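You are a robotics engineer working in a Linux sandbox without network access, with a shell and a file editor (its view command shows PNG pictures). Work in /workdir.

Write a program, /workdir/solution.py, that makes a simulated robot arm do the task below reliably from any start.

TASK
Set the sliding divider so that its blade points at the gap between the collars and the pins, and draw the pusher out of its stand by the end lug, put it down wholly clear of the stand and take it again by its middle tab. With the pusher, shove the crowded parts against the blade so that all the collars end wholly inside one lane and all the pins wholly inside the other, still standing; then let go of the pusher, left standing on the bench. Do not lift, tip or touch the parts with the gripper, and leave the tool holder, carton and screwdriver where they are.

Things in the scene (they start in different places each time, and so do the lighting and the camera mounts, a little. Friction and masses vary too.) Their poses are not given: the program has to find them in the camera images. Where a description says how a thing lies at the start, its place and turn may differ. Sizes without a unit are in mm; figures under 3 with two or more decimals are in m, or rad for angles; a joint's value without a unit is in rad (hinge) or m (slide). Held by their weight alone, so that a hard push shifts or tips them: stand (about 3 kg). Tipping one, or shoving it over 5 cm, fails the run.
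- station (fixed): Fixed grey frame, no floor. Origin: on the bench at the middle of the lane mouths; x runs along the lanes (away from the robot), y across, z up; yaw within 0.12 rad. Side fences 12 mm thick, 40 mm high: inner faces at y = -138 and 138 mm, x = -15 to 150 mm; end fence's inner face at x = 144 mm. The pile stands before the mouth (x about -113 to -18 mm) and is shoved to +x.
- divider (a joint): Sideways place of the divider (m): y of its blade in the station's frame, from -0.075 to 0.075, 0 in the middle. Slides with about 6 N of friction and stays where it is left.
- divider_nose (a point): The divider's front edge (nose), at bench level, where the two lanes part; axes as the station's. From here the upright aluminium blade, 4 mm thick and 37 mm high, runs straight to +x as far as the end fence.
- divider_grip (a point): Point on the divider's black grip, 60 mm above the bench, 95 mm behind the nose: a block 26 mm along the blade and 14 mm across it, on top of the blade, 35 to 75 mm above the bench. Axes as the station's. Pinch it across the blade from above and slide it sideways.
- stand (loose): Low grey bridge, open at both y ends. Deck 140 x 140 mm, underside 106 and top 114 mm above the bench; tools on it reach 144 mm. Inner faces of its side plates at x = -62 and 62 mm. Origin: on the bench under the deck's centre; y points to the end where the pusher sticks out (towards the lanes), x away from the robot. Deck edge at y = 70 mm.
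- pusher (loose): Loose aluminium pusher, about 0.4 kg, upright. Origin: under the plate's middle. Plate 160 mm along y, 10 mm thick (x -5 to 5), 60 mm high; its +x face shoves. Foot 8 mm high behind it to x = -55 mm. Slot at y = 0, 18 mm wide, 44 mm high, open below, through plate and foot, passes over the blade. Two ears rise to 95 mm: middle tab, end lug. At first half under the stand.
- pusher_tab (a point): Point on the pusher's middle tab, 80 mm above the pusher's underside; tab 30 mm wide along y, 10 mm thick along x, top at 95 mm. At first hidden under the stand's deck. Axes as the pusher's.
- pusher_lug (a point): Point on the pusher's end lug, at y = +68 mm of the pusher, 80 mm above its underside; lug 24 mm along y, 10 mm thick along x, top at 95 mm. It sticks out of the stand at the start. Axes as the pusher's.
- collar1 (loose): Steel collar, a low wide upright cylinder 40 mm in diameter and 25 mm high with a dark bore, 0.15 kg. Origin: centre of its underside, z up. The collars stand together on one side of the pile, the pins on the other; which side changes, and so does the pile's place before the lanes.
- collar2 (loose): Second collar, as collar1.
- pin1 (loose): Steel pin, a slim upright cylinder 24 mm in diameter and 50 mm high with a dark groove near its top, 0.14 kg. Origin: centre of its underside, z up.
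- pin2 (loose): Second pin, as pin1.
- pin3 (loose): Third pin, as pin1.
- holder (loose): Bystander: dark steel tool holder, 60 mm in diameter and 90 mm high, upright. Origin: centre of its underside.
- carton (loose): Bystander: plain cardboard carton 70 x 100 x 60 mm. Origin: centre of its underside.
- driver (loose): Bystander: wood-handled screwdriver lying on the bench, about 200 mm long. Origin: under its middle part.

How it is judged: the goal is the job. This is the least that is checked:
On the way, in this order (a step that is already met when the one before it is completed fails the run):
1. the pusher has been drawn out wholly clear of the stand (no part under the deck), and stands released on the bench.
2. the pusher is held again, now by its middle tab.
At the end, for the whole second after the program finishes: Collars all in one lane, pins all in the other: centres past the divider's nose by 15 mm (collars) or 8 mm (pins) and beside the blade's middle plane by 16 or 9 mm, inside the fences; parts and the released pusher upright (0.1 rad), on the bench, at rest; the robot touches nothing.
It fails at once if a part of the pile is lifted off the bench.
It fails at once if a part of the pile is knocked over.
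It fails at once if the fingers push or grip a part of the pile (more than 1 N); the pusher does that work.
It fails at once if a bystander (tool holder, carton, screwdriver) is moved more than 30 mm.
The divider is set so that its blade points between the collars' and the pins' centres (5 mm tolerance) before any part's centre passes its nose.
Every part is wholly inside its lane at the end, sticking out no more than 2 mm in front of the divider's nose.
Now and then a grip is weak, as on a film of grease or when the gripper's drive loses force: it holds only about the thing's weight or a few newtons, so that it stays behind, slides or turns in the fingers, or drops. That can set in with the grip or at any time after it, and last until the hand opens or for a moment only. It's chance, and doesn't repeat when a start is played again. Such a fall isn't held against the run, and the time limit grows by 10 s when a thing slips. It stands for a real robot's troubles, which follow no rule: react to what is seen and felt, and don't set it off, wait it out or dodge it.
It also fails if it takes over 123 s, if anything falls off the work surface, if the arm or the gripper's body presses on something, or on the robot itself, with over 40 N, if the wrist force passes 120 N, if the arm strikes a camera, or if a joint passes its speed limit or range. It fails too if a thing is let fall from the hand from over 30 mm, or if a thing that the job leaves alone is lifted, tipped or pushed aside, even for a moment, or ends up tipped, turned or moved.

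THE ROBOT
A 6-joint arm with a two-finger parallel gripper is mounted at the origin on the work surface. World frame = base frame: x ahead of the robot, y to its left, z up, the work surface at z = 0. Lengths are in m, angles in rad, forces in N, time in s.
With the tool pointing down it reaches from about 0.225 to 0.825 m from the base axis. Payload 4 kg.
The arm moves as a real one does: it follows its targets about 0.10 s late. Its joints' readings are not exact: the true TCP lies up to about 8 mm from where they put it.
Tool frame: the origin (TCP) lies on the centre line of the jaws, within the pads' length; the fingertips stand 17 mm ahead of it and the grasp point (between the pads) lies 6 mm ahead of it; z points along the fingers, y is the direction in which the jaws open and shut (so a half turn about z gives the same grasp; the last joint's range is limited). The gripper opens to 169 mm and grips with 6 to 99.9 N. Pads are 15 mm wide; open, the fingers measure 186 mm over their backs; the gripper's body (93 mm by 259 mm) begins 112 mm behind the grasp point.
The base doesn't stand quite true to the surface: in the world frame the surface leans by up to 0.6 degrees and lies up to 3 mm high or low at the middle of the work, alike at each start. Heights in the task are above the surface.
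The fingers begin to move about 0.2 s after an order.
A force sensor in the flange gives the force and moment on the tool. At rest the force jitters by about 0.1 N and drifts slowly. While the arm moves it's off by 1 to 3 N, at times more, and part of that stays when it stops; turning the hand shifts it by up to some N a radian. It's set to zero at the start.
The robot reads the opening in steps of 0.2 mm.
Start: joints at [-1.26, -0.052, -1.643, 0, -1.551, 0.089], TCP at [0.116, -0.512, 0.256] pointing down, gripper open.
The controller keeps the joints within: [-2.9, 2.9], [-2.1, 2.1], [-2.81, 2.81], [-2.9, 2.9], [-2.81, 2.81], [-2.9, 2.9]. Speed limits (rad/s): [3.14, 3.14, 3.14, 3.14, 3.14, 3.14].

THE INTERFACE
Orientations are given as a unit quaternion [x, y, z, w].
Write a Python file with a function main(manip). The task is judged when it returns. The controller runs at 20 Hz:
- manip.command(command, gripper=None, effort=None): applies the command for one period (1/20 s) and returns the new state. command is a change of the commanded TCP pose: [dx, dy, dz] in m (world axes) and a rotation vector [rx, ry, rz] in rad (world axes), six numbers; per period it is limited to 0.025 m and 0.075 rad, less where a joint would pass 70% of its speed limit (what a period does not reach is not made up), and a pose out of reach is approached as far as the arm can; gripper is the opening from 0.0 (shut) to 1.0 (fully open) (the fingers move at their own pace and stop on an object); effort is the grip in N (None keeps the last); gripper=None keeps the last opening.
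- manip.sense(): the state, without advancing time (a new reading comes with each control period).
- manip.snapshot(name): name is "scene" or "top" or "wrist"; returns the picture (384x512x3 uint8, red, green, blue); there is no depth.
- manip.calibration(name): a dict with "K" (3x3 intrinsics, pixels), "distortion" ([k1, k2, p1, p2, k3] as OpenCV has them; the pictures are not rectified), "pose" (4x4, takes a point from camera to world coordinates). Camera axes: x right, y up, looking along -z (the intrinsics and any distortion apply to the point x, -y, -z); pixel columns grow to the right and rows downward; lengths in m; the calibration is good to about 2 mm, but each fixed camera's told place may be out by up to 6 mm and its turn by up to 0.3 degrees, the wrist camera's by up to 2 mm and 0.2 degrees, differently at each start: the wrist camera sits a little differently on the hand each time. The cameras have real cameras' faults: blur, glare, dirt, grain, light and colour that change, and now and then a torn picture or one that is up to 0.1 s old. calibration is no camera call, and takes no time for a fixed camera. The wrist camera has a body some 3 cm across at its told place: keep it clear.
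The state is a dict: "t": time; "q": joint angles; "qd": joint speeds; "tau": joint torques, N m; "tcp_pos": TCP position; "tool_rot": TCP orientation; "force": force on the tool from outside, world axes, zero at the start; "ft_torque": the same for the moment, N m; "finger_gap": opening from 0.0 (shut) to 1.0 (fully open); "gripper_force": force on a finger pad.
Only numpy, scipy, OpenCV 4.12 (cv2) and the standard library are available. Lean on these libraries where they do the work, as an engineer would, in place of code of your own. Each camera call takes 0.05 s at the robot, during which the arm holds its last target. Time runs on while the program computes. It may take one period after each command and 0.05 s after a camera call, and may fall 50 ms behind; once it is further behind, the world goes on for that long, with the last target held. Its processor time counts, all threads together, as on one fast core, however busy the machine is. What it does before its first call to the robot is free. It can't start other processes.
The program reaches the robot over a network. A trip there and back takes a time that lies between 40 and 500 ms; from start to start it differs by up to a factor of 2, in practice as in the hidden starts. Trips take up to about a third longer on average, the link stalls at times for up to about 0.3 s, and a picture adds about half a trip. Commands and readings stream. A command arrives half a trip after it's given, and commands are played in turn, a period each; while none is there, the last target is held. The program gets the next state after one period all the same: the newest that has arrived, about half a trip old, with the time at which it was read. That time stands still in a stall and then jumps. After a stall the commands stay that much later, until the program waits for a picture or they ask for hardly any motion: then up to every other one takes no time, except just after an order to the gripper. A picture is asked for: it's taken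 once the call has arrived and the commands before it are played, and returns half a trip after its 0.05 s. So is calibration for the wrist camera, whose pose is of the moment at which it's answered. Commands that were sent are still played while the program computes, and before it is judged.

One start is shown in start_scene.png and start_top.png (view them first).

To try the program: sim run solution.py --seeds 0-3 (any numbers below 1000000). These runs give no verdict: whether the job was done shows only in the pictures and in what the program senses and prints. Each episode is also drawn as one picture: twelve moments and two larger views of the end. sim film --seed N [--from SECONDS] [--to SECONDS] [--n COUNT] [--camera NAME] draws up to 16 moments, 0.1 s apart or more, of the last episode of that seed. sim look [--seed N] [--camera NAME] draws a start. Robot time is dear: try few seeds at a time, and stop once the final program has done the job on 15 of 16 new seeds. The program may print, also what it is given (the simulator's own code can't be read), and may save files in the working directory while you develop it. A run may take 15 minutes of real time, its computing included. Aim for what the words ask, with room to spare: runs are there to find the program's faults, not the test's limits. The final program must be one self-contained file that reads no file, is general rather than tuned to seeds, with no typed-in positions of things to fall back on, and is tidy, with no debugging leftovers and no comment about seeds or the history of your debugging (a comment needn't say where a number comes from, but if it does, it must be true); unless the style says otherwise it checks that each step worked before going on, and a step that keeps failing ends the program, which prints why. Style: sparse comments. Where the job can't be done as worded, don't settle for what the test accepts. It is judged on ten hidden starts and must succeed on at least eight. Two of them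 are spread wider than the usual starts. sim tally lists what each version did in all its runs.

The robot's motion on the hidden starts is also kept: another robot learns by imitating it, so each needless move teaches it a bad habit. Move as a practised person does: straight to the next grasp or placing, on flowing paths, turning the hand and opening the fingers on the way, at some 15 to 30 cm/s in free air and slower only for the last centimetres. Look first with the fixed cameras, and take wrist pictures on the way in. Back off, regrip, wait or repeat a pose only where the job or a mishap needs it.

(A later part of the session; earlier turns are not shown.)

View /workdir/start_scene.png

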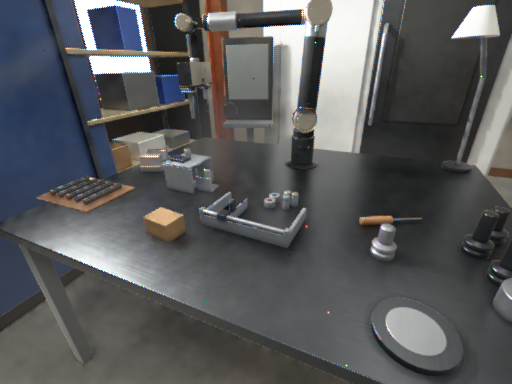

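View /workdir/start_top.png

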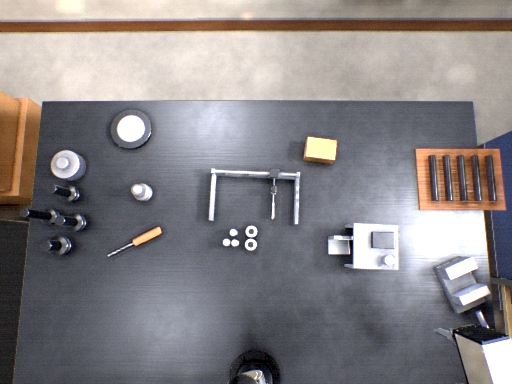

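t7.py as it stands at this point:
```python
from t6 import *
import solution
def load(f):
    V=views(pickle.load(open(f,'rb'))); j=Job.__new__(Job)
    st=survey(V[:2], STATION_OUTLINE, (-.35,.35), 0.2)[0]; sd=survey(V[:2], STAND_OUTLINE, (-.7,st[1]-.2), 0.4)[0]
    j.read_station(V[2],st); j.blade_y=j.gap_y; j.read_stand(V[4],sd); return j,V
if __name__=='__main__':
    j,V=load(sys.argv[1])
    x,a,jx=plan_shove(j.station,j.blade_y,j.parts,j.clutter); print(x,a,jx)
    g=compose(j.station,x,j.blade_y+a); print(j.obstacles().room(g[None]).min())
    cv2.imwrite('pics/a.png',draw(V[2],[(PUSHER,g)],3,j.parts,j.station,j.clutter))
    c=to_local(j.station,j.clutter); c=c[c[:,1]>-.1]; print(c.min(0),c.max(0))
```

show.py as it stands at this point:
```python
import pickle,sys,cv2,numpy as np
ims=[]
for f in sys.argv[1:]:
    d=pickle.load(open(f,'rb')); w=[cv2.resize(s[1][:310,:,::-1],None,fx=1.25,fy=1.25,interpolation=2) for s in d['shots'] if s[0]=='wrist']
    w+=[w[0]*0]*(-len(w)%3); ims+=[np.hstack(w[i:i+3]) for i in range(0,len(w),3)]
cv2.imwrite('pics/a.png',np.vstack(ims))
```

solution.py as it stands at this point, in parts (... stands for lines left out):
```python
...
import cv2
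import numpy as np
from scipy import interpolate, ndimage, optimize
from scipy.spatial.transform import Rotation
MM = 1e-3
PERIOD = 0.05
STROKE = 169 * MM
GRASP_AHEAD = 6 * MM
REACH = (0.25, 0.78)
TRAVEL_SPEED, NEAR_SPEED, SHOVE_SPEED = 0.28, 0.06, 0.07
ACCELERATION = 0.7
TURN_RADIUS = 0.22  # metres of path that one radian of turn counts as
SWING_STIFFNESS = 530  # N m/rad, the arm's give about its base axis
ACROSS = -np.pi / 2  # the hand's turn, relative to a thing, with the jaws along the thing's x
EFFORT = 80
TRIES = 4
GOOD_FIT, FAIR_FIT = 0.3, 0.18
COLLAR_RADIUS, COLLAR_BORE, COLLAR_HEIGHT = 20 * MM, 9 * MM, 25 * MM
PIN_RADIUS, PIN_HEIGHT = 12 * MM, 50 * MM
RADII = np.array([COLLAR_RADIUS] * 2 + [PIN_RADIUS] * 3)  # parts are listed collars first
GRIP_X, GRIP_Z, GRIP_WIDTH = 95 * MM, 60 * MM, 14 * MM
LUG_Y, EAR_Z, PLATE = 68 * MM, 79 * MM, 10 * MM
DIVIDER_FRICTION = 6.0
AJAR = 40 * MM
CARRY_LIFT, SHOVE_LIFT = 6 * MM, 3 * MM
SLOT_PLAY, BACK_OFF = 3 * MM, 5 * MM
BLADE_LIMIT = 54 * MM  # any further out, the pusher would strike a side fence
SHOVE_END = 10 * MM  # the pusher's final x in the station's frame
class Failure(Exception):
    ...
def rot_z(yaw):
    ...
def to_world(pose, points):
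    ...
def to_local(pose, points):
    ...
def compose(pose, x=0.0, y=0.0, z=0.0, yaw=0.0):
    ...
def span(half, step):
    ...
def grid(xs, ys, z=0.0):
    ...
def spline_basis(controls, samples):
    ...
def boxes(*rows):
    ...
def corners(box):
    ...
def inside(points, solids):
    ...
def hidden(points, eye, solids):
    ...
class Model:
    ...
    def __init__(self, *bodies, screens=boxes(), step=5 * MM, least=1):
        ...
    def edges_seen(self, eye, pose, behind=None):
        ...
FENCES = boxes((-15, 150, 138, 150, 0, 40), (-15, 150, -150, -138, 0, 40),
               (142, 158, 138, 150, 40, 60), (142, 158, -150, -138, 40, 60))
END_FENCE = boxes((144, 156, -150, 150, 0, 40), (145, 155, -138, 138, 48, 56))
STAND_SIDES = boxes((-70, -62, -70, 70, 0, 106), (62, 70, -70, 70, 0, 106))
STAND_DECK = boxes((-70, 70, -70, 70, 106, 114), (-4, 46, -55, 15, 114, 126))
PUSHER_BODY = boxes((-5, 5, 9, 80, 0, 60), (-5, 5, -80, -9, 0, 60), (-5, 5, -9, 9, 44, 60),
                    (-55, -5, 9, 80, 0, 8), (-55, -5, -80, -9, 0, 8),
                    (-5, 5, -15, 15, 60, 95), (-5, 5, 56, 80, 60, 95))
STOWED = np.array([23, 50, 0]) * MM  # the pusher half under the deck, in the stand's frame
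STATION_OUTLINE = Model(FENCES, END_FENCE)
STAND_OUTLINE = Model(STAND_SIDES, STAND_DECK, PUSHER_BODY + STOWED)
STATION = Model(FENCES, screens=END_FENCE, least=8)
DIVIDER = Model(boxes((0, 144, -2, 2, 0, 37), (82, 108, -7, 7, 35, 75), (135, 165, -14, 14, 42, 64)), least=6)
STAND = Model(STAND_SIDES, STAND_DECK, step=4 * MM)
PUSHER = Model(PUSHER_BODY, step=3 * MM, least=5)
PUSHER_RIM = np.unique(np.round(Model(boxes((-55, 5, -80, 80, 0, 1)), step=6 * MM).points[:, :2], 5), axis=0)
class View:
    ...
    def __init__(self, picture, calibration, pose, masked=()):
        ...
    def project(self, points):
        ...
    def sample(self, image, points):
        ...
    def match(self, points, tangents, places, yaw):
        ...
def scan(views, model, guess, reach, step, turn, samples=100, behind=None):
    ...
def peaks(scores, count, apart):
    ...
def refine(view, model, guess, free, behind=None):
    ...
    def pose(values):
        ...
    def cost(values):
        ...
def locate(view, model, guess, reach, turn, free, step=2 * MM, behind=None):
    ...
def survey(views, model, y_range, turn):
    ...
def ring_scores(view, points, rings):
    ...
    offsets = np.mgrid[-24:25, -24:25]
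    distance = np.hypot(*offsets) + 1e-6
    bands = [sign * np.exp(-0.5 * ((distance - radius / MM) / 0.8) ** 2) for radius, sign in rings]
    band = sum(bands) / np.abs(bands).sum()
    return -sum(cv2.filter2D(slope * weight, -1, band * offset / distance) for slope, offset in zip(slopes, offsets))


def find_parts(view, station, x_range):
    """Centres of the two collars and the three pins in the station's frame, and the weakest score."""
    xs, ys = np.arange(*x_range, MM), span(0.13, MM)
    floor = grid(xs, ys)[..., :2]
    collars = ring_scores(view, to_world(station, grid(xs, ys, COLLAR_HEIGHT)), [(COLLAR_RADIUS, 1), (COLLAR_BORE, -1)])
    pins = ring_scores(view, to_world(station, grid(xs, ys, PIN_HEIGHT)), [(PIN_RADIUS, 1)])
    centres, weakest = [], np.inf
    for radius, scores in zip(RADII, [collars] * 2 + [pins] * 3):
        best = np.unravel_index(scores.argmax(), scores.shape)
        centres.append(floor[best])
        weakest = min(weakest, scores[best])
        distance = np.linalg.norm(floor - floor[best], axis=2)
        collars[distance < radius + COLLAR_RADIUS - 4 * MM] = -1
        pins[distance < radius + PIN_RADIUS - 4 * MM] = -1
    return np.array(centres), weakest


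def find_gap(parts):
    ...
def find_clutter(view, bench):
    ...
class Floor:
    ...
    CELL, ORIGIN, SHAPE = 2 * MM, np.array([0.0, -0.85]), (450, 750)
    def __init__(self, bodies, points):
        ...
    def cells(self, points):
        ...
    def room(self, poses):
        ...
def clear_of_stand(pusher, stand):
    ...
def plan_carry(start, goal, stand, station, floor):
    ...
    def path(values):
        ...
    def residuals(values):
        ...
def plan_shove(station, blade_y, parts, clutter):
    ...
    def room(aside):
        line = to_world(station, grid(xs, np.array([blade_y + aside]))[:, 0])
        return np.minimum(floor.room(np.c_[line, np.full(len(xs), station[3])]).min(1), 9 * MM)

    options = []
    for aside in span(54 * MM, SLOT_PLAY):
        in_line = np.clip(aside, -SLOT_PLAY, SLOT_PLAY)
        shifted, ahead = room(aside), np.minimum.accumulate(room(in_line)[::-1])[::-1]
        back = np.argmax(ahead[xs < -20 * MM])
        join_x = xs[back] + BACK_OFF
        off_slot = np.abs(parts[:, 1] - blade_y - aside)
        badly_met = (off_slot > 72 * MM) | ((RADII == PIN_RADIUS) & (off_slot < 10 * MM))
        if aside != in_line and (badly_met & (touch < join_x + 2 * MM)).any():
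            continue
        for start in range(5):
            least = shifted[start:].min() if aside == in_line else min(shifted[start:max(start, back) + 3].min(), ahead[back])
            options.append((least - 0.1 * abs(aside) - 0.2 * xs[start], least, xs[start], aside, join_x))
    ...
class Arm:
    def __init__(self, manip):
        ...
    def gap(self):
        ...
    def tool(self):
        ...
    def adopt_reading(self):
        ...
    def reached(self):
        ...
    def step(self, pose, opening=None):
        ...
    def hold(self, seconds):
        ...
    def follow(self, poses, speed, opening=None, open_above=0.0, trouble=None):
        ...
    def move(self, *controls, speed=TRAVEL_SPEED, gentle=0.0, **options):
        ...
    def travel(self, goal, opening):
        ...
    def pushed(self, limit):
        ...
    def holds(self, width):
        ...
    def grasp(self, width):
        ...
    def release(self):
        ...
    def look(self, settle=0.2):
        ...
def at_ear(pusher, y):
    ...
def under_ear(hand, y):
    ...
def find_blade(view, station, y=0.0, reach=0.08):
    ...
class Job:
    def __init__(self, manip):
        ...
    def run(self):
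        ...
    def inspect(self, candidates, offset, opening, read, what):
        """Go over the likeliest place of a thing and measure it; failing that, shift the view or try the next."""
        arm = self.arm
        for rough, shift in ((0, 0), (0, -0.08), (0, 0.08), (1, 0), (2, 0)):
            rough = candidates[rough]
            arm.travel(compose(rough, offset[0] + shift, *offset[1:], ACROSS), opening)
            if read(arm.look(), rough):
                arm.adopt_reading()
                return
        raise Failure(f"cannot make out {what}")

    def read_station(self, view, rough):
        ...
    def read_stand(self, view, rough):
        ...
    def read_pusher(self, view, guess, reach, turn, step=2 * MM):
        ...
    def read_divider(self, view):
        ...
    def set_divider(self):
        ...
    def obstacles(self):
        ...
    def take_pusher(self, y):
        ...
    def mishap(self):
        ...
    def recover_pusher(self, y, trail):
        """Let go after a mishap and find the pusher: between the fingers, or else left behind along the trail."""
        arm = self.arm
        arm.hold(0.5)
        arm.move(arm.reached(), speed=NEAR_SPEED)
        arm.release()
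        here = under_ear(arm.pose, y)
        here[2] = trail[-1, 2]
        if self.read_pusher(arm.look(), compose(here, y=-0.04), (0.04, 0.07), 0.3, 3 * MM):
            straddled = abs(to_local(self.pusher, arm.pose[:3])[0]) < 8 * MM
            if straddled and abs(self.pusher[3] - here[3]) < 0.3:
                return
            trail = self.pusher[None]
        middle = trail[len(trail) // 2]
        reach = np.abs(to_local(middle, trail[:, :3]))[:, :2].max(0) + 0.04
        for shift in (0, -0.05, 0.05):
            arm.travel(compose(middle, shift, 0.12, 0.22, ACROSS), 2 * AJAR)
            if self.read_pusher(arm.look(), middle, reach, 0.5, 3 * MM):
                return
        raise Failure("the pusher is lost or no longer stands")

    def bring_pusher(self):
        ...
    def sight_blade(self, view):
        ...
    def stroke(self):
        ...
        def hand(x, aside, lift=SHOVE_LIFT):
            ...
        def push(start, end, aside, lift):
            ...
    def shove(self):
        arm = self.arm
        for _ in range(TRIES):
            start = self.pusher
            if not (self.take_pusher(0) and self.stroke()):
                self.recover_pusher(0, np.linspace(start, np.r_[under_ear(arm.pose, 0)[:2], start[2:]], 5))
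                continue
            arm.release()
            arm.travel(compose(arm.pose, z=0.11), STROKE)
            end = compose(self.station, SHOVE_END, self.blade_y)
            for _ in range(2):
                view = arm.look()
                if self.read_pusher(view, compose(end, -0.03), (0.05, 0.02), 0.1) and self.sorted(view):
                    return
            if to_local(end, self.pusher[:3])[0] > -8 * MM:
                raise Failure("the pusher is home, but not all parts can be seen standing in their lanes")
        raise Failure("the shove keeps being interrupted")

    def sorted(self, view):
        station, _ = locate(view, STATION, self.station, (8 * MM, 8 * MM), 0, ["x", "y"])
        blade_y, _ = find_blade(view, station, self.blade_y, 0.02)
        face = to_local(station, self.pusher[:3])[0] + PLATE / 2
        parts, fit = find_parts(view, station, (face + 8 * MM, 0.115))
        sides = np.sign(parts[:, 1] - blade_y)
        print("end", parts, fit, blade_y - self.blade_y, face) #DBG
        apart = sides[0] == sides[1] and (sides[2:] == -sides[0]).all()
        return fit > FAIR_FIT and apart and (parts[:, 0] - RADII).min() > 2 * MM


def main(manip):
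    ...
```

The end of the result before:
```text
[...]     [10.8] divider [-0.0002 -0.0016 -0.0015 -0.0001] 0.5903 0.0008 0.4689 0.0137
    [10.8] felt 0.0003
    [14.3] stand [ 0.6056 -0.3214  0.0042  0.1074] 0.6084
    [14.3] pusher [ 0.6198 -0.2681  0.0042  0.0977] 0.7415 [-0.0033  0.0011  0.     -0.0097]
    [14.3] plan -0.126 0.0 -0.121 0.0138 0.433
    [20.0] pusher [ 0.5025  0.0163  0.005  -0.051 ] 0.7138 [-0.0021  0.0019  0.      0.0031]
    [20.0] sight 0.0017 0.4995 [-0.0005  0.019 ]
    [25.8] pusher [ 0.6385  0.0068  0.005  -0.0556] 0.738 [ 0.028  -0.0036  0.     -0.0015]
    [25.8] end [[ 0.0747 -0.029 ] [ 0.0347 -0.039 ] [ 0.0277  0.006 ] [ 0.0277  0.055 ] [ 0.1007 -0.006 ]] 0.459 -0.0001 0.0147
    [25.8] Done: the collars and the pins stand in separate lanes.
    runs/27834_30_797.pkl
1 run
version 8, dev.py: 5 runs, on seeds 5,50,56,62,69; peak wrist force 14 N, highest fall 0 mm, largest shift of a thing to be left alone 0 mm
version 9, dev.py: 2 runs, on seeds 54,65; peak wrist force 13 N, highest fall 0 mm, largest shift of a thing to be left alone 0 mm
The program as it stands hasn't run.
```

```bash
cd /workdir; python3 - <<'E'
s=open('solution.py').read()
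def rep(a,b):
    global s
    assert s.count(a)==1,a
    s=s.replace(a,b)
rep("def find_parts(view, station, x_range):","def find_parts(view, station, x_range, blade_y=np.inf):")
rep('''    centres, weakest = [], np.inf
''','''    pins[:, np.abs(ys - blade_y) < PIN_RADIUS - 3 * MM] = -1
    centres, weakest = [], np.inf
''')
rep('''        blade_y, _ = find_blade(view, station, self.blade_y, 0.02)
''','')
rep("(face + 8 * MM, 0.115))","(face + 8 * MM, 0.115), self.blade_y)")
rep("sides = np.sign(parts[:, 1] - blade_y)","sides = np.sign(parts[:, 1] - self.blade_y)")
rep('''parts, fit, blade_y - self.blade_y, face) #DBG''','''(parts - [0, self.blade_y]).ravel() * 1e3, round(fit, 2), round(face, 4)) #DBG''')
rep('''        station, _ = locate(view, STATION, self.station, (8 * MM, 8 * MM), 0, ["x", "y"])
''','''        station, _ = locate(view, STATION, self.station, (8 * MM, 8 * MM), 0, ["x", "y"])
''')
open('solution.py','w').write(s)
E
cat > t10.py <<'E'
from t7 import *
import solution
np.set_printoptions(precision=0)
ims=[]
for f in sorted(glob.glob('runs/*')+glob.glob('old/*')):
    solution.print=lambda *a:None
    try: j,V=load(f)
    except Exception as e: print(f,e); continue
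    if not hasattr(j,'pusher'): j.stand=np.array([0,-1,0,0.])
    end = compose(j.station, SHOVE_END, j.blade_y)
    if not j.read_pusher(V[-1], compose(end, -0.03), (0.05, 0.02), 0.1): print(f,'nopusher'); continue
    solution.print=print; print(f,j.sorted(V[-1]))
    ims.append(cv2.resize(V[-1].picture[100:300,130:340,::-1],None,fx=1.5,fy=1.5,interpolation=2))
ims+=[ims[0]*0]*(-len(ims)%6)
cv2.imwrite('pics/a.png',np.vstack([np.hstack(ims[i:i+6]) for i in range(0,len(ims),6)]))
E
python3 t10.py | paste - -
```

View /workdir/pics/a.png

```text
end [ 76. -28.  35. -26.  28.  64.  28.  14.  28.  39.] 0.54 0.0149	old/26050_40_566.pkl True
end [ 75. -23.  34. -31.  27.  12.  27.  62.  27.  37.] 0.44 0.0151	old/26051_1_659.pkl True
end [ 78. -26.  36. -25.  29.  65.  29.  16.  29.  40.] 0.52 0.0163	old/26055_11_397.pkl True
end [ 78.  30.  37.  27.  29. -61.  29. -12.  29. -36.] 0.48 0.0168	old/26095_35_181.pkl True
end [ 40.  62.  35.  20.  26. -64.  26. -14.  26. -39.] 0.4 0.0136	old/26266_95_914.pkl True
end [ 74.  33.  34.  25.  26. -67.  26. -16.  26. -41.] 0.59 0.0138	old/26270_74_821.pkl True
old/26293_97_431.pkl nopusher	end [ 75.  35.  34.  28.  26. -65.  26. -40.  26. -15.] 0.47 0.0141
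old/26329_61_924.pkl True	end [ 71.  45.  36.  23.  28. -62.  27. -13.  28. -37.] 0.46 0.0158
old/26463_73_431.pkl True	end [ 36.  37.  75.  21.  28. -64.  28. -14.  28. -39.] 0.52 0.0157
old/26508_80_456.pkl True	end [ 35.  29.  77.  27.  28. -63.  28. -13.  29. -38.] 0.48 0.0156
old/26548_84_269.pkl True	end [ 74.  21.  34.  37.  27. -64.  28. -38.  27. -13.] 0.5 0.0148
runs/27505_65_723.pkl True	end [ 36.  39.  74.  23.  28. -62.  29. -11.  29. -37.] 0.49 0.0159
runs/27547_22_252.pkl True	end [ 71. -23.  34. -41.  26.  63.  26.  14.  27.  39.] 0.49 0.0142
runs/27586_22_368.pkl True	end [ 76.  28.  34.  26.  26. -15.  26. -64.  26. -40.] 0.45 0.0139
runs/27628_4_347.pkl True	end [ 35.  39.  72.  21.  27. -14.  27. -64.  27. -39.] 0.51 0.0148
runs/27673_47_874.pkl True	end [ 64. -52.  36. -23.  29.  61.  29.  12.  29.  37.] 0.51 0.0158
runs/27793_26_591.pkl True	end [ 75. -21.  35. -31.  28.  14.  28.  64.  28.  39.] 0.45 0.0147
runs/27834_30_797.pkl True
```

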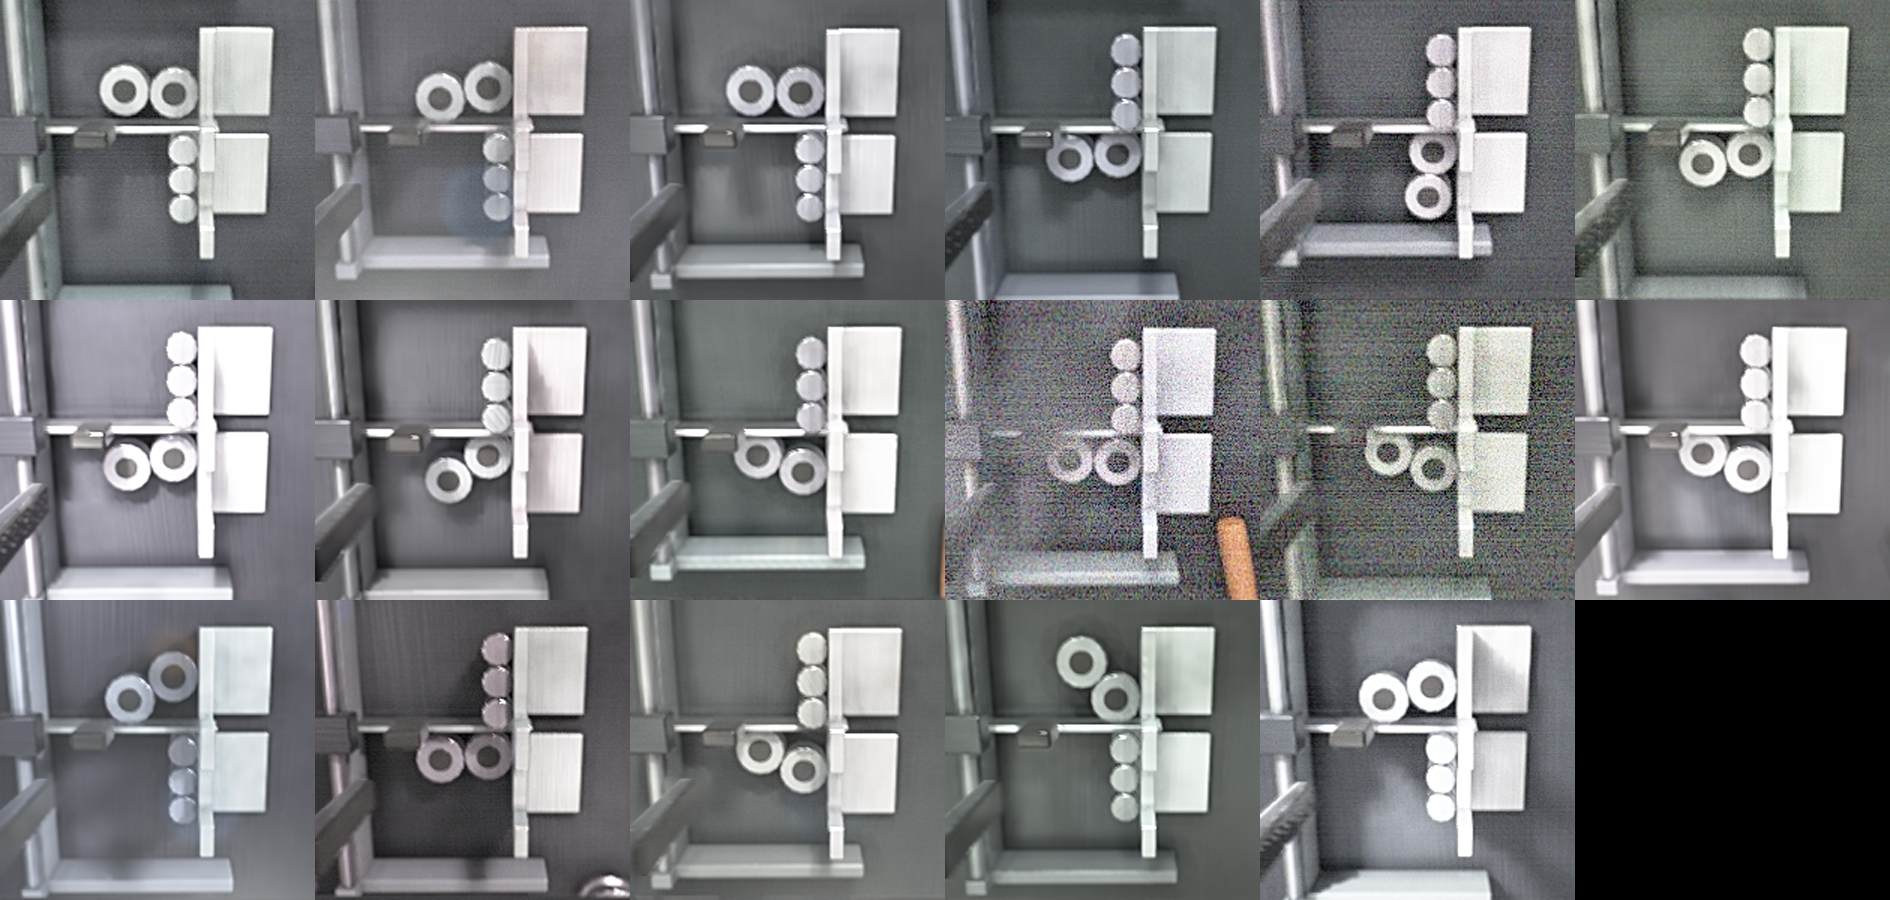

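```bash
cd /workdir; cp solution.py solution_dbg.py; python3 - <<'E'
s=''.join(l for l in open('solution.py') if '#DBG' not in l)
def rep(a,b):
    global s
    assert s.count(a)==1,a
    s=s.replace(a,b)
rep("return fit > FAIR_FIT and apart","return fit > GOOD_FIT and apart")
rep('''        arm.hold(0.5)
''','''        print(f"At {arm.state['t']:.1f} s the hold on the pusher went wrong "
              f"(gap {arm.gap / MM:.1f} mm, grip {arm.state['gripper_force']:.0f} N); taking it again.")
        arm.hold(0.5)
''')
rep('''        for rough, shift in ((0, 0), (0, -0.08), (0, 0.08), (1, 0), (2, 0)):
            rough = candidates[rough]
''','''        for rank, shift in ((0, 0), (0, -0.08), (0, 0.08), (1, 0), (2, 0)):
            rough = candidates[rank]
''')
rep('''            least = shifted[start:].min() if aside == in_line else min(shifted[start:max(start, back) + 3].min(), ahead[back])
''','''            least = min(shifted[start:max(start, back) + 3].min(), ahead[max(start, back)])
''')
rep('''                self.recover_pusher(0, np.linspace(start, np.r_[under_ear(arm.pose, 0)[:2], start[2:]], 5))
''','''                stop = np.r_[arm.pose[:2], start[2:]]
                self.recover_pusher(0, np.linspace(start, stop, 5))
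''')
s=s.replace("self.sorted(view)","self.parts_sorted(view)").replace("def sorted(","def parts_sorted(")
open('solution.py','w').write(s)
E
awk 'length>120{print FILENAME": "FNR}' solution.py; cat solution.py
```

```text
solution.py: 341
"""Set the divider, draw the pusher from its stand and shove collars and pins into separate lanes.

A pose is an array (x, y, z, yaw) in the world frame; the hand always points down.
"""
import cv2
import numpy as np
from scipy import interpolate, ndimage, optimize
from scipy.spatial.transform import Rotation

MM = 1e-3
PERIOD = 0.05
STROKE = 169 * MM
GRASP_AHEAD = 6 * MM
REACH = (0.25, 0.78)
TRAVEL_SPEED, NEAR_SPEED, SHOVE_SPEED = 0.28, 0.06, 0.07
ACCELERATION = 0.7
TURN_RADIUS = 0.22  # metres of path that one radian of turn counts as
SWING_STIFFNESS = 530  # N m/rad, the arm's give about its base axis
ACROSS = -np.pi / 2  # the hand's turn, relative to a thing, with the jaws along the thing's x
EFFORT = 80
TRIES = 4
GOOD_FIT, FAIR_FIT = 0.3, 0.18

COLLAR_RADIUS, COLLAR_BORE, COLLAR_HEIGHT = 20 * MM, 9 * MM, 25 * MM
PIN_RADIUS, PIN_HEIGHT = 12 * MM, 50 * MM
RADII = np.array([COLLAR_RADIUS] * 2 + [PIN_RADIUS] * 3)  # parts are listed collars first
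GRIP_X, GRIP_Z, GRIP_WIDTH = 95 * MM, 60 * MM, 14 * MM
LUG_Y, EAR_Z, PLATE = 68 * MM, 79 * MM, 10 * MM
DIVIDER_FRICTION = 6.0
AJAR = 40 * MM
CARRY_LIFT, SHOVE_LIFT = 6 * MM, 3 * MM
SLOT_PLAY, BACK_OFF = 3 * MM, 5 * MM
BLADE_LIMIT = 54 * MM  # any further out, the pusher would strike a side fence
SHOVE_END = 10 * MM  # the pusher's final x in the station's frame


class Failure(Exception):
    pass


# ---------------------------------------------------------------- geometry

def rot_z(yaw):
    c, s = np.cos(yaw), np.sin(yaw)
    return np.array([[c, -s, 0], [s, c, 0], [0, 0, 1]])


def to_world(pose, points):
    return np.asarray(points) @ rot_z(pose[3]).T + pose[:3]


def to_local(pose, points):
    return (np.asarray(points) - pose[:3]) @ rot_z(pose[3])


def compose(pose, x=0.0, y=0.0, z=0.0, yaw=0.0):
    return np.append(to_world(pose, [x, y, z]), pose[3] + yaw)


def span(half, step):
    n = round(half / step)
    return np.arange(-n, n + 1) * step


def grid(xs, ys, z=0.0):
    return np.stack(np.broadcast_arrays(xs[:, None], ys[None], z), -1)


def spline_basis(controls, samples):
    """Matrix that takes control points to samples of their clamped B-spline."""
    k = min(3, controls - 1)
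    knots = np.r_[[0] * k, np.linspace(0, 1, controls - k + 1), [1] * k]
    return interpolate.BSpline(knots, np.eye(controls), k)(np.linspace(0, 1, samples))


def boxes(*rows):
    """Rows of (x0, x1, y0, y1, z0, z1) in mm, as an array [box, low/high, axis] in m."""
    return np.array(rows, float).reshape(-1, 3, 2).transpose(0, 2, 1) * MM


def corners(box):
    return np.array([[box[i, 0], box[j, 1], box[k, 2]] for i, j, k in np.ndindex(2, 2, 2)])


def inside(points, solids):
    p = points[:, None]
    return ((p > solids[:, 0]) & (p < solids[:, 1])).all(2).any(1)


def hidden(points, eye, solids):
    """Whether the line of sight from each point to the eye passes through one of the boxes."""
    ray = (eye - points)[:, None] + 1e-12
    a = (solids[:, 0] + 0.2 * MM - points[:, None]) / ray
    b = (solids[:, 1] - 0.2 * MM - points[:, None]) / ray
    enter, leave = np.minimum(a, b).max(2), np.maximum(a, b).min(2)
    return ((enter < leave) & (leave > 0) & (enter < 1)).any(1)


class Model:
    """A body of boxes with points and tangents along its outer edges; screens only hide edges."""

    def __init__(self, *bodies, screens=boxes(), step=5 * MM, least=1):
        drawn = np.vstack(bodies)
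        self.solids = np.vstack([drawn, screens])
        points, tangents = [], []
        for box in drawn:
            size = box[1] - box[0]
            for axis, i, j in np.ndindex(3, 2, 2):
                a, b, c = np.roll(np.eye(3), -axis, 0)
                n = max(least, round(size[axis] / step))
                p = box[0] + (np.outer((np.arange(n) + 0.5) / n, a) + i * b + j * c) * size
                quadrants = [inside(p + 0.3 * MM * (u * b + v * c), drawn) for u in (-1, 1) for v in (-1, 1)]
                points.append(p[np.sum(quadrants, 0) == 1])
                tangents.append(np.tile(a, (len(points[-1]), 1)))
        self.points, self.tangents = np.vstack(points), np.vstack(tangents)

    def edges_seen(self, eye, pose, behind=None):
        keep = ~hidden(self.points, to_local(pose, eye), self.solids)
        if behind:
            other, at = behind
            keep &= ~hidden(to_local(at, to_world(pose, self.points)), to_local(at, eye), other.solids)
        return self.points[keep], self.tangents[keep]


FENCES = boxes((-15, 150, 138, 150, 0, 40), (-15, 150, -150, -138, 0, 40),
               (142, 158, 138, 150, 40, 60), (142, 158, -150, -138, 40, 60))
END_FENCE = boxes((144, 156, -150, 150, 0, 40), (145, 155, -138, 138, 48, 56))
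STAND_SIDES = boxes((-70, -62, -70, 70, 0, 106), (62, 70, -70, 70, 0, 106))
STAND_DECK = boxes((-70, 70, -70, 70, 106, 114), (-4, 46, -55, 15, 114, 126))
PUSHER_BODY = boxes((-5, 5, 9, 80, 0, 60), (-5, 5, -80, -9, 0, 60), (-5, 5, -9, 9, 44, 60),
                    (-55, -5, 9, 80, 0, 8), (-55, -5, -80, -9, 0, 8),
                    (-5, 5, -15, 15, 60, 95), (-5, 5, 56, 80, 60, 95))
STOWED = np.array([23, 50, 0]) * MM  # the pusher half under the deck, in the stand's frame

STATION_OUTLINE = Model(FENCES, END_FENCE)
STAND_OUTLINE = Model(STAND_SIDES, STAND_DECK, PUSHER_BODY + STOWED)
STATION = Model(FENCES, screens=END_FENCE, least=8)
DIVIDER = Model(boxes((0, 144, -2, 2, 0, 37), (82, 108, -7, 7, 35, 75), (135, 165, -14, 14, 42, 64)), least=6)
STAND = Model(STAND_SIDES, STAND_DECK, step=4 * MM)
PUSHER = Model(PUSHER_BODY, step=3 * MM, least=5)
PUSHER_RIM = np.unique(np.round(Model(boxes((-55, 5, -80, 80, 0, 1)), step=6 * MM).points[:, :2], 5), axis=0)


# ---------------------------------------------------------------- vision

class View:
    """An undistorted picture with its projection and its field of edge directions."""

    def __init__(self, picture, calibration, pose, masked=()):
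        lens = calibration["K"], calibration["distortion"]
        self.picture = cv2.undistort(picture, *lens)
        self.eye = pose[:3, 3]
        self.matrix = calibration["K"] @ np.diag([1, -1, -1]) @ pose[:3, :3].T
        valid = np.uint8(cv2.undistort(np.full(picture.shape[:2], 255, np.uint8), *lens) > 250)
        for body in masked:
            cv2.fillConvexPoly(valid, cv2.convexHull(np.int32(self.project(body))), 0)
        self.valid = cv2.erode(valid, np.ones((5, 5)), borderValue=0).astype(np.float32)
        grey = self.picture.astype(np.float32).mean(2)
        grain = np.median(np.abs(grey - cv2.GaussianBlur(grey, (0, 0), 1.5)))
        self.grey = cv2.GaussianBlur(grey, (0, 0), np.clip(0.6 + 0.08 * grain, 0.8, 1.5))
        gx, gy = (cv2.Scharr(self.grey, cv2.CV_32F, *d, scale=1 / 32) for d in ((1, 0), (0, 1)))
        size = np.hypot(gx, gy) + 1e-6
        self.faint = max(5.0, 2 * float(np.median(size)))
        weight = self.valid / (size * (size + self.faint))
        self.edges = np.dstack([(gx * gx - gy * gy) * weight, 2 * gx * gy * weight])

    def project(self, points):
        h = (points - self.eye) @ self.matrix.T
        return h[..., :2] / h[..., 2:]

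    def sample(self, image, points):
        return cv2.remap(image, self.project(points).astype(np.float32), None, cv2.INTER_LINEAR)

    def match(self, points, tangents, places, yaw):
        """Mean agreement of a model's edges with the picture's, for each of the model's places."""
        turned = self.matrix @ rot_z(yaw)
        a, t = (np.float32(turned @ p.T)[:, None] for p in (points, tangents))
        b = np.float32(self.matrix @ (places - self.eye).T)[..., None]
        depth = a[2] + b[2]
        u, v = (a[0] + b[0]) / depth, (a[1] + b[1]) / depth
        du, dv = t[0] - u * t[2], t[1] - v * t[2]
        e = cv2.remap(self.edges, u, v, cv2.INTER_LINEAR)
        return ((e[..., 0] * (dv * dv - du * du) - 2 * e[..., 1] * du * dv) / (du * du + dv * dv + 1e-6)).mean(1)


def scan(views, model, guess, reach, step, turn, samples=100, behind=None):
    """Best pose and score at each place of a grid around the guess."""
    places = to_world(guess, grid(span(reach[0], step), span(reach[1], step)))
    yaws = guess[3] + span(turn, step / 0.1)
    scores = 0
    for view in views:
        points, tangents = model.edges_seen(view.eye, guess, behind)
        every = max(1, len(points) // samples)
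        scores += np.array([view.match(points[::every], tangents[::every], places.reshape(-1, 3), yaw)
                            for yaw in yaws]).reshape(-1, *places.shape[:2])
    return np.dstack([places, yaws[scores.argmax(0)]]), scores.max(0)


def peaks(scores, count, apart):
    rows, columns = np.nonzero(scores == ndimage.maximum_filter(scores, 2 * apart + 1))
    order = np.argsort(-scores[rows, columns])[:count]
    return rows[order], columns[order]


def refine(view, model, guess, free, behind=None):
    """Polish the named coordinates of a pose; the score counts only the edges that are in view."""
    points, tangents = model.edges_seen(view.eye, guess, behind)
    shown = view.sample(view.valid, to_world(guess, points)[None])[0] > 0.9
    if shown.sum() < 15:
        return guess, 0.0
    points, tangents = points[shown], tangents[shown]
    unit = {"x": MM, "y": MM, "z": 2 * MM, "yaw": 0.01}

    def pose(values):
        return compose(guess, **{name: value * unit[name] for name, value in zip(free, values)})

    def cost(values):
        at = pose(values)
        return -view.match(points, tangents, at[None, :3], at[3])[0]

    simplex = np.vstack([np.zeros(len(free)), np.eye(len(free))])
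    best = optimize.minimize(cost, simplex[0], method="Nelder-Mead",
                             options={"initial_simplex": simplex, "xatol": 0.1, "fatol": 2e-3})
    return pose(best.x), -best.fun


def locate(view, model, guess, reach, turn, free, step=2 * MM, behind=None):
    poses, scores = scan([view], model, guess, reach, step, turn, behind=behind)
    return max((refine(view, model, pose, free, behind) for pose in poses[peaks(scores, 2, 2)]), key=lambda r: r[1])


def survey(views, model, y_range, turn):
    """Rough poses of a thing on a strip of the bench within reach, from the fixed cameras, likeliest first."""
    middle, reach = np.array([np.mean(REACH), np.mean(y_range), 0, 0]), np.ptp([REACH, y_range], axis=1) / 2
    poses, scores = scan(views, model, middle, reach, 7 * MM, turn, samples=70)
    found = []
    for pose in poses[peaks(scores, 5, 4)]:
        fits = [scan([view], model, pose, (9 * MM, 9 * MM), 3 * MM, 0.06) for view in views]
        weights = np.array([max(s.max(), 1e-3) for _, s in fits])
        best = [p[peaks(s, 1, 1)][0] for p, s in fits]
        found.append((weights.sum(), np.average(best, 0, weights ** 2)))
    return [pose for _, pose in sorted(found, key=lambda f: -f[0])]


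def ring_scores(view, points, rings):
    """Evidence, on a 1 mm grid of points, of a round top with these (radius, brighter inside or not) rims."""
    flat = view.sample(view.grey, points)
    slopes = np.gradient(flat)
    weight = view.sample(view.valid, points) / (np.hypot(*slopes) + view.faint)
    offsets = np.mgrid[-24:25, -24:25]
    distance = np.hypot(*offsets) + 1e-6
    bands = [sign * np.exp(-0.5 * ((distance - radius / MM) / 0.8) ** 2) for radius, sign in rings]
    band = sum(bands) / np.abs(bands).sum()
    return -sum(cv2.filter2D(slope * weight, -1, band * offset / distance) for slope, offset in zip(slopes, offsets))


def find_parts(view, station, x_range, blade_y=np.inf):
    """Centres of the two collars and the three pins in the station's frame, and the weakest score."""
    xs, ys = np.arange(*x_range, MM), span(0.13, MM)
    floor = grid(xs, ys)[..., :2]
    collars = ring_scores(view, to_world(station, grid(xs, ys, COLLAR_HEIGHT)), [(COLLAR_RADIUS, 1), (COLLAR_BORE, -1)])
    pins = ring_scores(view, to_world(station, grid(xs, ys, PIN_HEIGHT)), [(PIN_RADIUS, 1)])
    pins[:, np.abs(ys - blade_y) < PIN_RADIUS - 3 * MM] = -1
    centres, weakest = [], np.inf
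    for radius, scores in zip(RADII, [collars] * 2 + [pins] * 3):
        best = np.unravel_index(scores.argmax(), scores.shape)
        centres.append(floor[best])
        weakest = min(weakest, scores[best])
        distance = np.linalg.norm(floor - floor[best], axis=2)
        collars[distance < radius + COLLAR_RADIUS - 4 * MM] = -1
        pins[distance < radius + PIN_RADIUS - 4 * MM] = -1
    return np.array(centres), weakest


def find_gap(parts):
    """The blade's y in the gap, nearer the collars since the pins spread when pushed, and the gap's width."""
    side = np.sign(parts[:2, 1].mean() - parts[2:, 1].mean())
    collar_edge = (side * parts[:2, 1]).min() - COLLAR_RADIUS
    pin_edge = (side * parts[2:, 1]).max() + PIN_RADIUS
    y = side * (0.62 * collar_edge + 0.38 * pin_edge)
    return np.clip(y, -BLADE_LIMIT, BLADE_LIMIT), collar_edge - pin_edge


def find_clutter(view, bench):
    """Points on the bench that are taken up by the carton or the screwdriver's handle, known by their colour."""
    colour = cv2.GaussianBlur(view.picture, (0, 0), 1).astype(np.float32)
    warmth, light = colour[..., 0] - colour[..., 2], colour[..., 0] + colour[..., 2]
    warmth -= light * np.median(warmth / (light + 1))
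    brown = cv2.morphologyEx(np.float32(warmth > np.clip(0.2 * light, 35, 55)), cv2.MORPH_OPEN, np.ones((3, 3)))
    floor = grid(span(0.4, 2 * MM), span(0.4, 2 * MM)) + [*view.eye[:2], bench]
    low, high = (view.sample(brown * view.valid, floor + [0, 0, z]) > 0.5 for z in (9 * MM, 16 * MM))
    return floor[low & high]


# ---------------------------------------------------------------- planning

class Floor:
    """Signed distance from the obstacles on the bench, given as convex bodies and loose points."""
    CELL, ORIGIN, SHAPE = 2 * MM, np.array([0.0, -0.85]), (450, 750)

    def __init__(self, bodies, points):
        taken = np.zeros(self.SHAPE, np.uint8)
        for body in bodies:
            cv2.fillConvexPoly(taken, cv2.convexHull(np.int32(self.cells(body)[:, ::-1] * 16)), 1, shift=4)
        taken[tuple(np.clip(np.rint(self.cells(points)).astype(int), 0, np.array(self.SHAPE) - 1).T)] = 1
        out, within = (cv2.distanceTransform(m, cv2.DIST_L2, cv2.DIST_MASK_PRECISE) for m in (1 - taken, taken))
        self.distance = (np.minimum(out, 1e3) - np.maximum(within - 1, 0)) * self.CELL

    def cells(self, points):
        return (points[..., :2] - self.ORIGIN) / self.CELL

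    def room(self, poses):
        """Distance of each point of the pusher's rim from the obstacles, for each pose."""
        rim = (poses[:, :1] + 1j * poses[:, 1:2]) + np.exp(1j * poses[:, 3:]) * (PUSHER_RIM @ [1, 1j])
        cells = self.cells(np.dstack([rim.real, rim.imag]))
        return ndimage.map_coordinates(self.distance, cells.transpose(2, 0, 1), order=1, mode="nearest")


def clear_of_stand(pusher, stand):
    rim = to_local(stand, to_world(pusher, np.pad(PUSHER_RIM, ((0, 0), (0, 1)))))
    return np.abs(rim[:, :2]).max(1).min() > 75 * MM


def plan_carry(start, goal, stand, station, floor):
< truncated lines 326-429 >
...tation * self.rotation.inv()).as_rotvec()]
        self.state = self.manip.command(change, None if opening is None else opening / STROKE, EFFORT)
        self.pose, self.rotation = pose.copy(), rotation

    def hold(self, seconds):
        for _ in range(round(seconds / PERIOD)):
            self.step(self.pose)

    def follow(self, poses, speed, opening=None, open_above=0.0, trouble=None):
        """Run along a dense path within the speed and acceleration limits; False if trouble stopped it."""
        steps = np.diff(poses, axis=0) * [1, 1, 1, TURN_RADIUS]
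        ds = np.linalg.norm(steps, axis=1) + 1e-9
        bend = np.linalg.norm(np.diff(steps / ds[:, None], axis=0), axis=1) / ds[1:] + 1e-6
        v = np.minimum(speed, np.r_[0, np.sqrt(ACCELERATION / bend), 0])
        s = np.r_[0, np.cumsum(ds)]
        v = np.sqrt((v ** 2 + 2 * ACCELERATION * np.abs(s[:, None] - s)).min(1))
        t = np.r_[0, np.cumsum(2 * ds / (v[1:] + v[:-1]))]
        ticks = np.linspace(0, t[-1], int(t[-1] / PERIOD) + 2)[1:]
        for pose in interpolate.interp1d(t, poses, axis=0)(ticks):
            self.step(pose, opening if pose[2] > open_above else None)
            if trouble and trouble():
                return False
        return True

    def move(self, *controls, speed=TRAVEL_SPEED, gentle=0.0, **options):
        """Move on a smooth curve to the last of the control poses, slowly over the gentle last stretch."""
        poses = spline_basis(len(controls) + 1, 100) @ np.array([self.pose, *controls])
        near = np.linalg.norm(poses[:, :3] - poses[-1, :3], axis=1) < gentle
        return self.follow(poses, np.where(near, min(speed, NEAR_SPEED), speed), **options)

    def travel(self, goal, opening):
        """Rise clear of whatever is between the fingers and cross over to a pose high above the bench."""
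        up = compose(self.pose, z=goal[2] - self.pose[2])
        self.move(0.4 * self.pose + 0.6 * up, 0.88 * up + 0.12 * goal, goal, opening=opening, open_above=0.12)

    def pushed(self, limit):
        """A test of whether the force on the tool has changed by more than the limit since now."""
        start = self.state["force"].copy()
        return lambda: np.linalg.norm(self.state["force"] - start) > limit

    def holds(self, width):
        return abs(self.gap - width) < 2.5 * MM and self.state["gripper_force"] > 0.35 * EFFORT

    def grasp(self, width):
        for _ in range(30):
            if self.holds(width):
                return True
            self.step(self.pose, 0.0)
        return False

    def release(self):
        for _ in range(40):
            self.step(self.pose, AJAR)
            if self.gap > GRIP_WIDTH + 4 * MM:
                return
        raise Failure("the fingers do not open")

    def look(self, settle=0.2):
        self.hold(settle)
        picture = self.manip.snapshot("wrist")
        self.state = self.manip.sense()
        tool, half = self.tool(), self.gap / 2 / MM
        finger = boxes((-8, 8, half - 1, half + 9, -35, 17), (-9, 9, half + 2, half + 14, -80, -30),
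                       (-12, 11, half + 10, half + 74, -106, -74))
        hand = np.vstack([finger, finger * [1, -1, 1], boxes((-47, 19, -130, 130, -150, -106))])
        return View(picture, self.lens, tool @ self.mount, [corners(b) @ tool[:3, :3].T + tool[:3, 3] for b in hand])


# ---------------------------------------------------------------- the job

def at_ear(pusher, y):
    """The hand's pose for pinching the ear at this y of the pusher."""
    return compose(pusher, 0, y, EAR_Z + GRASP_AHEAD, ACROSS)


def under_ear(hand, y):
    return compose(compose(hand, yaw=-ACROSS), 0, -y, -EAR_Z - GRASP_AHEAD)


def find_blade(view, station, y=0.0, reach=0.08):
    divider, fit = locate(view, DIVIDER, compose(station, y=y), (0, reach), 0, ["y"], step=MM)
    return to_local(station, divider[:3])[1], fit


class Job:
    def __init__(self, manip):
        self.arm = Arm(manip)
        self.fixed_views = []
        for name in ("top", "scene"):
            calibration = manip.calibration(name)
            self.fixed_views.append(View(manip.snapshot(name), calibration, calibration["pose"]))

    def run(self):
        stations = survey(self.fixed_views, STATION_OUTLINE, (-0.35, 0.35), 0.2)
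        stands = survey(self.fixed_views, STAND_OUTLINE, (-0.7, stations[0][1] - 0.2), 0.4)
        self.inspect(stations, (15 * MM, 45 * MM, 0.24), STROKE, self.read_station, "the station and the pile")
        self.set_divider()
        self.inspect(stands, (STOWED[0], 0.17, 0.22), 2 * AJAR, self.read_stand, "the stand and the pusher")
        self.bring_pusher()
        self.shove()

    def inspect(self, candidates, offset, opening, read, what):
        """Go over the likeliest place of a thing and measure it; failing that, shift the view or try the next."""
        arm = self.arm
        for rank, shift in ((0, 0), (0, -0.08), (0, 0.08), (1, 0), (2, 0)):
            rough = candidates[rank]
            arm.travel(compose(rough, offset[0] + shift, *offset[1:], ACROSS), opening)
            if read(arm.look(), rough):
                arm.adopt_reading()
                return
        raise Failure(f"cannot make out {what}")

    def read_station(self, view, rough):
        self.station, fit = locate(view, STATION, rough, (0.03, 0.03), 0.06, ["x", "y", "z", "yaw"])
        self.blade_y, blade_fit = find_blade(view, self.station)
        self.parts, parts_fit = find_parts(view, self.station, (-0.16, -0.01))
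        self.gap_y, width = find_gap(self.parts)
        self.clutter = find_clutter(view, self.station[2])
        return min(fit, parts_fit) > GOOD_FIT and blade_fit > FAIR_FIT and width > -8 * MM

    def read_stand(self, view, rough):
        self.stand, fit = locate(view, STAND, rough, (0.045, 0.045), 0.18, ["x", "y", "z", "yaw"], step=3 * MM)
        self.stand[2] = (self.stand[2] + self.station[2]) / 2
        if fit < GOOD_FIT or not self.read_pusher(view, compose(self.stand, *STOWED), (0.03, 0.024), 0.14):
            return False
        self.clutter = np.vstack([self.clutter, find_clutter(view, self.stand[2])])
        return True

    def read_pusher(self, view, guess, reach, turn, step=2 * MM):
        pusher, fit = locate(view, PUSHER, guess, reach, turn, ["x", "y", "yaw"], step, (STAND, self.stand))
        if fit > GOOD_FIT:
            self.pusher = pusher
        return fit > GOOD_FIT

    def read_divider(self, view):
        station, fit = locate(view, STATION, self.station, (8 * MM, 8 * MM), 0, ["x", "y", "z", "yaw"])
        blade_y, blade_fit = find_blade(view, station)
        return blade_y if min(fit, blade_fit) > FAIR_FIT else None

    def set_divider(self):
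        arm = self.arm
        grip = compose(self.station, GRIP_X, self.blade_y, GRIP_Z + GRASP_AHEAD)
        arm.move(compose(grip, z=0.09), compose(grip, z=0.05), grip, gentle=15 * MM, opening=AJAR)
        for _ in range(2 * TRIES):
            held = arm.grasp(GRIP_WIDTH)
            start = arm.reached()
            if held:
                # The arm gives under the slide's friction, so aim that much beyond the gap.
                way = self.gap_y - self.blade_y
                give = DIVIDER_FRICTION * (start[:2] ** 2).sum() / SWING_STIFFNESS
                arm.move(compose(start, y=way + np.sign(way) * give), speed=0.12, trouble=arm.pushed(35))
            seen = self.read_divider(arm.look())
            felt = self.blade_y + to_local(start, arm.reached()[:3])[1]
            held = held and arm.holds(GRIP_WIDTH)
            agree = seen is not None and (abs(seen - felt) < 6 * MM or not held)
            self.blade_y = seen if agree else felt
            done = (agree or held) and abs(self.blade_y - self.gap_y) < 3 * MM
            if done or not held:
                arm.step(arm.reached())
                arm.release()
            if done:
                return
        raise Failure("the divider does not go to the gap")

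    def obstacles(self):
        circle = np.array([rot_z(a)[0] for a in np.linspace(0, 2 * np.pi, 24)])
        pile = np.vstack([[x, y, 0] + radius * circle for (x, y), radius in zip(self.parts, RADII)])
        bodies = [to_world(self.station, np.vstack([pile, pile * [0, 1, 1]])),
                  to_world(self.station, np.vstack([corners(fence) for fence in FENCES]))]
        return Floor(bodies + [to_world(self.stand, corners(side)) for side in STAND_SIDES], self.clutter)

    def take_pusher(self, y):
        """Pinch an ear, from above or by sliding the open fingers along the plate."""
        arm = self.arm
        ear = at_ear(self.pusher, y)
        height = arm.pose[2] - ear[2]
        if height > 0.03:
            arm.move(compose(ear, z=min(0.07, height)), ear, gentle=15 * MM, opening=AJAR)
        else:
            arm.move(ear, speed=0.16, opening=AJAR)
        return arm.grasp(PLATE)

    def mishap(self):
        pushed = self.arm.pushed(22)
        return lambda: pushed() or not self.arm.holds(PLATE)

    def recover_pusher(self, y, trail):
        """Let go after a mishap and find the pusher: between the fingers, or else left behind along the trail."""
        arm = self.arm
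        print(f"At {arm.state['t']:.1f} s the hold on the pusher went wrong "
              f"(gap {arm.gap / MM:.1f} mm, grip {arm.state['gripper_force']:.0f} N); taking it again.")
        arm.hold(0.5)
        arm.move(arm.reached(), speed=NEAR_SPEED)
        arm.release()
        here = under_ear(arm.pose, y)
        here[2] = trail[-1, 2]
        if self.read_pusher(arm.look(), compose(here, y=-0.04), (0.04, 0.07), 0.3, 3 * MM):
            straddled = abs(to_local(self.pusher, arm.pose[:3])[0]) < 8 * MM
            if straddled and abs(self.pusher[3] - here[3]) < 0.3:
                return
            trail = self.pusher[None]
        middle = trail[len(trail) // 2]
        reach = np.abs(to_local(middle, trail[:, :3]))[:, :2].max(0) + 0.04
        for shift in (0, -0.05, 0.05):
            arm.travel(compose(middle, shift, 0.12, 0.22, ACROSS), 2 * AJAR)
            if self.read_pusher(arm.look(), middle, reach, 0.5, 3 * MM):
                return
        raise Failure("the pusher is lost or no longer stands")

    def bring_pusher(self):
        """Draw the pusher out by its lug and put it down behind the pile."""
        arm = self.arm
        x, self.aside, self.join_x = plan_shove(self.station, self.blade_y, self.parts, self.clutter)
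        goal, floor = compose(self.station, x, self.blade_y + self.aside), self.obstacles()
        for _ in range(TRIES):
            poses, room = plan_carry(self.pusher, goal, self.stand, self.station, floor)
            hand = np.array([at_ear(pose, LUG_Y) for pose in poses])
            from_ends = np.minimum(*(np.linalg.norm(poses - poses[end], axis=1) for end in (0, -1)))
            hand[:, 2] += CARRY_LIFT * (1 - np.exp(-from_ends / (4 * MM)))
            found = False
            if self.take_pusher(LUG_Y) and arm.follow(hand, np.clip(8 * room, 0.04, 0.2), trouble=self.mishap()):
                arm.release()
                view = arm.look(settle=0)
                found = self.read_pusher(view, goal, (8 * MM, 0.03), 0.06)
                self.sight_blade(view)
            if not found:
                reached = np.linalg.norm(hand - arm.pose, axis=1).argmin()
                trail = poses[:reached + 1]
                self.recover_pusher(LUG_Y, trail[np.linalg.norm(trail[:, :2] - trail[-1, :2], axis=1) < 0.16])
            dx, dy, _ = to_local(goal, self.pusher[:3])
            in_place = -0.02 < dx < 0.01 and abs(dy) < 0.025 and abs(self.pusher[3] - goal[3]) < 0.1
            if in_place and clear_of_stand(self.pusher, self.stand):
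                return
        raise Failure("the pusher cannot be drawn out and put down behind the pile")

    def sight_blade(self, view):
        """Shift the station to where this picture has the blade, so that slot and blade share the camera's error."""
        y, fit = find_blade(view, self.station, self.blade_y, 9 * MM)
        if fit > FAIR_FIT:
            self.station = compose(self.station, y=y - self.blade_y)

    def stroke(self):
        """Push on from where the held pusher stands to the end; False after a mishap."""
        arm, mishap = self.arm, self.mishap()
        x, y, z = to_local(self.station, self.pusher[:3])

        def hand(x, aside, lift=SHOVE_LIFT):
            return at_ear(compose(self.station, x, self.blade_y + aside, z + lift), 0)

        def push(start, end, aside, lift):
            marks = start + (end - start) * np.array([0.01, 0.04, 0.15, 0.8])
            return arm.move(*(hand(m, aside) for m in marks), hand(end, aside, lift), speed=SHOVE_SPEED, trouble=mishap)

        aside, in_line = y - self.blade_y, np.clip(self.aside, -SLOT_PLAY, SLOT_PLAY)
        detour = self.aside != in_line and x < self.join_x - BACK_OFF
        if detour:
            if not push(x, self.join_x, self.aside, SHOVE_LIFT):
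                return False
            x, aside = self.join_x, self.aside
        if detour or abs(aside - in_line) > 2 * SLOT_PLAY:
            # Draw back before lining up, so that the parts are not dragged sideways.
            x -= BACK_OFF
            if not arm.move(hand(x, aside), hand(x, aside), hand(x, in_line), speed=0.12, trouble=mishap):
                return False
        return push(x, SHOVE_END, in_line, 0)

    def shove(self):
        arm = self.arm
        for _ in range(TRIES):
            start = self.pusher
            if not (self.take_pusher(0) and self.stroke()):
                stop = np.r_[arm.pose[:2], start[2:]]
                self.recover_pusher(0, np.linspace(start, stop, 5))
                continue
            arm.release()
            arm.travel(compose(arm.pose, z=0.11), STROKE)
            end = compose(self.station, SHOVE_END, self.blade_y)
            for _ in range(2):
                view = arm.look()
                if self.read_pusher(view, compose(end, -0.03), (0.05, 0.02), 0.1) and self.parts_sorted(view):
                    return
            if to_local(end, self.pusher[:3])[0] > -8 * MM:
                raise Failure("the pusher is home, but not all parts can be seen standing in their lanes")
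        raise Failure("the shove keeps being interrupted")

    def parts_sorted(self, view):
        station, _ = locate(view, STATION, self.station, (8 * MM, 8 * MM), 0, ["x", "y"])
        face = to_local(station, self.pusher[:3])[0] + PLATE / 2
        parts, fit = find_parts(view, station, (face + 8 * MM, 0.115), self.blade_y)
        sides = np.sign(parts[:, 1] - self.blade_y)
        apart = sides[0] == sides[1] and (sides[2:] == -sides[0]).all()
        return fit > GOOD_FIT and apart and (parts[:, 0] - RADII).min() > 2 * MM


def main(manip):
    try:
        Job(manip).run()
        print("Done: the collars and the pins stand in separate lanes.")
    except Failure as failure:
        print(f"Stopped: {failure}.")
```

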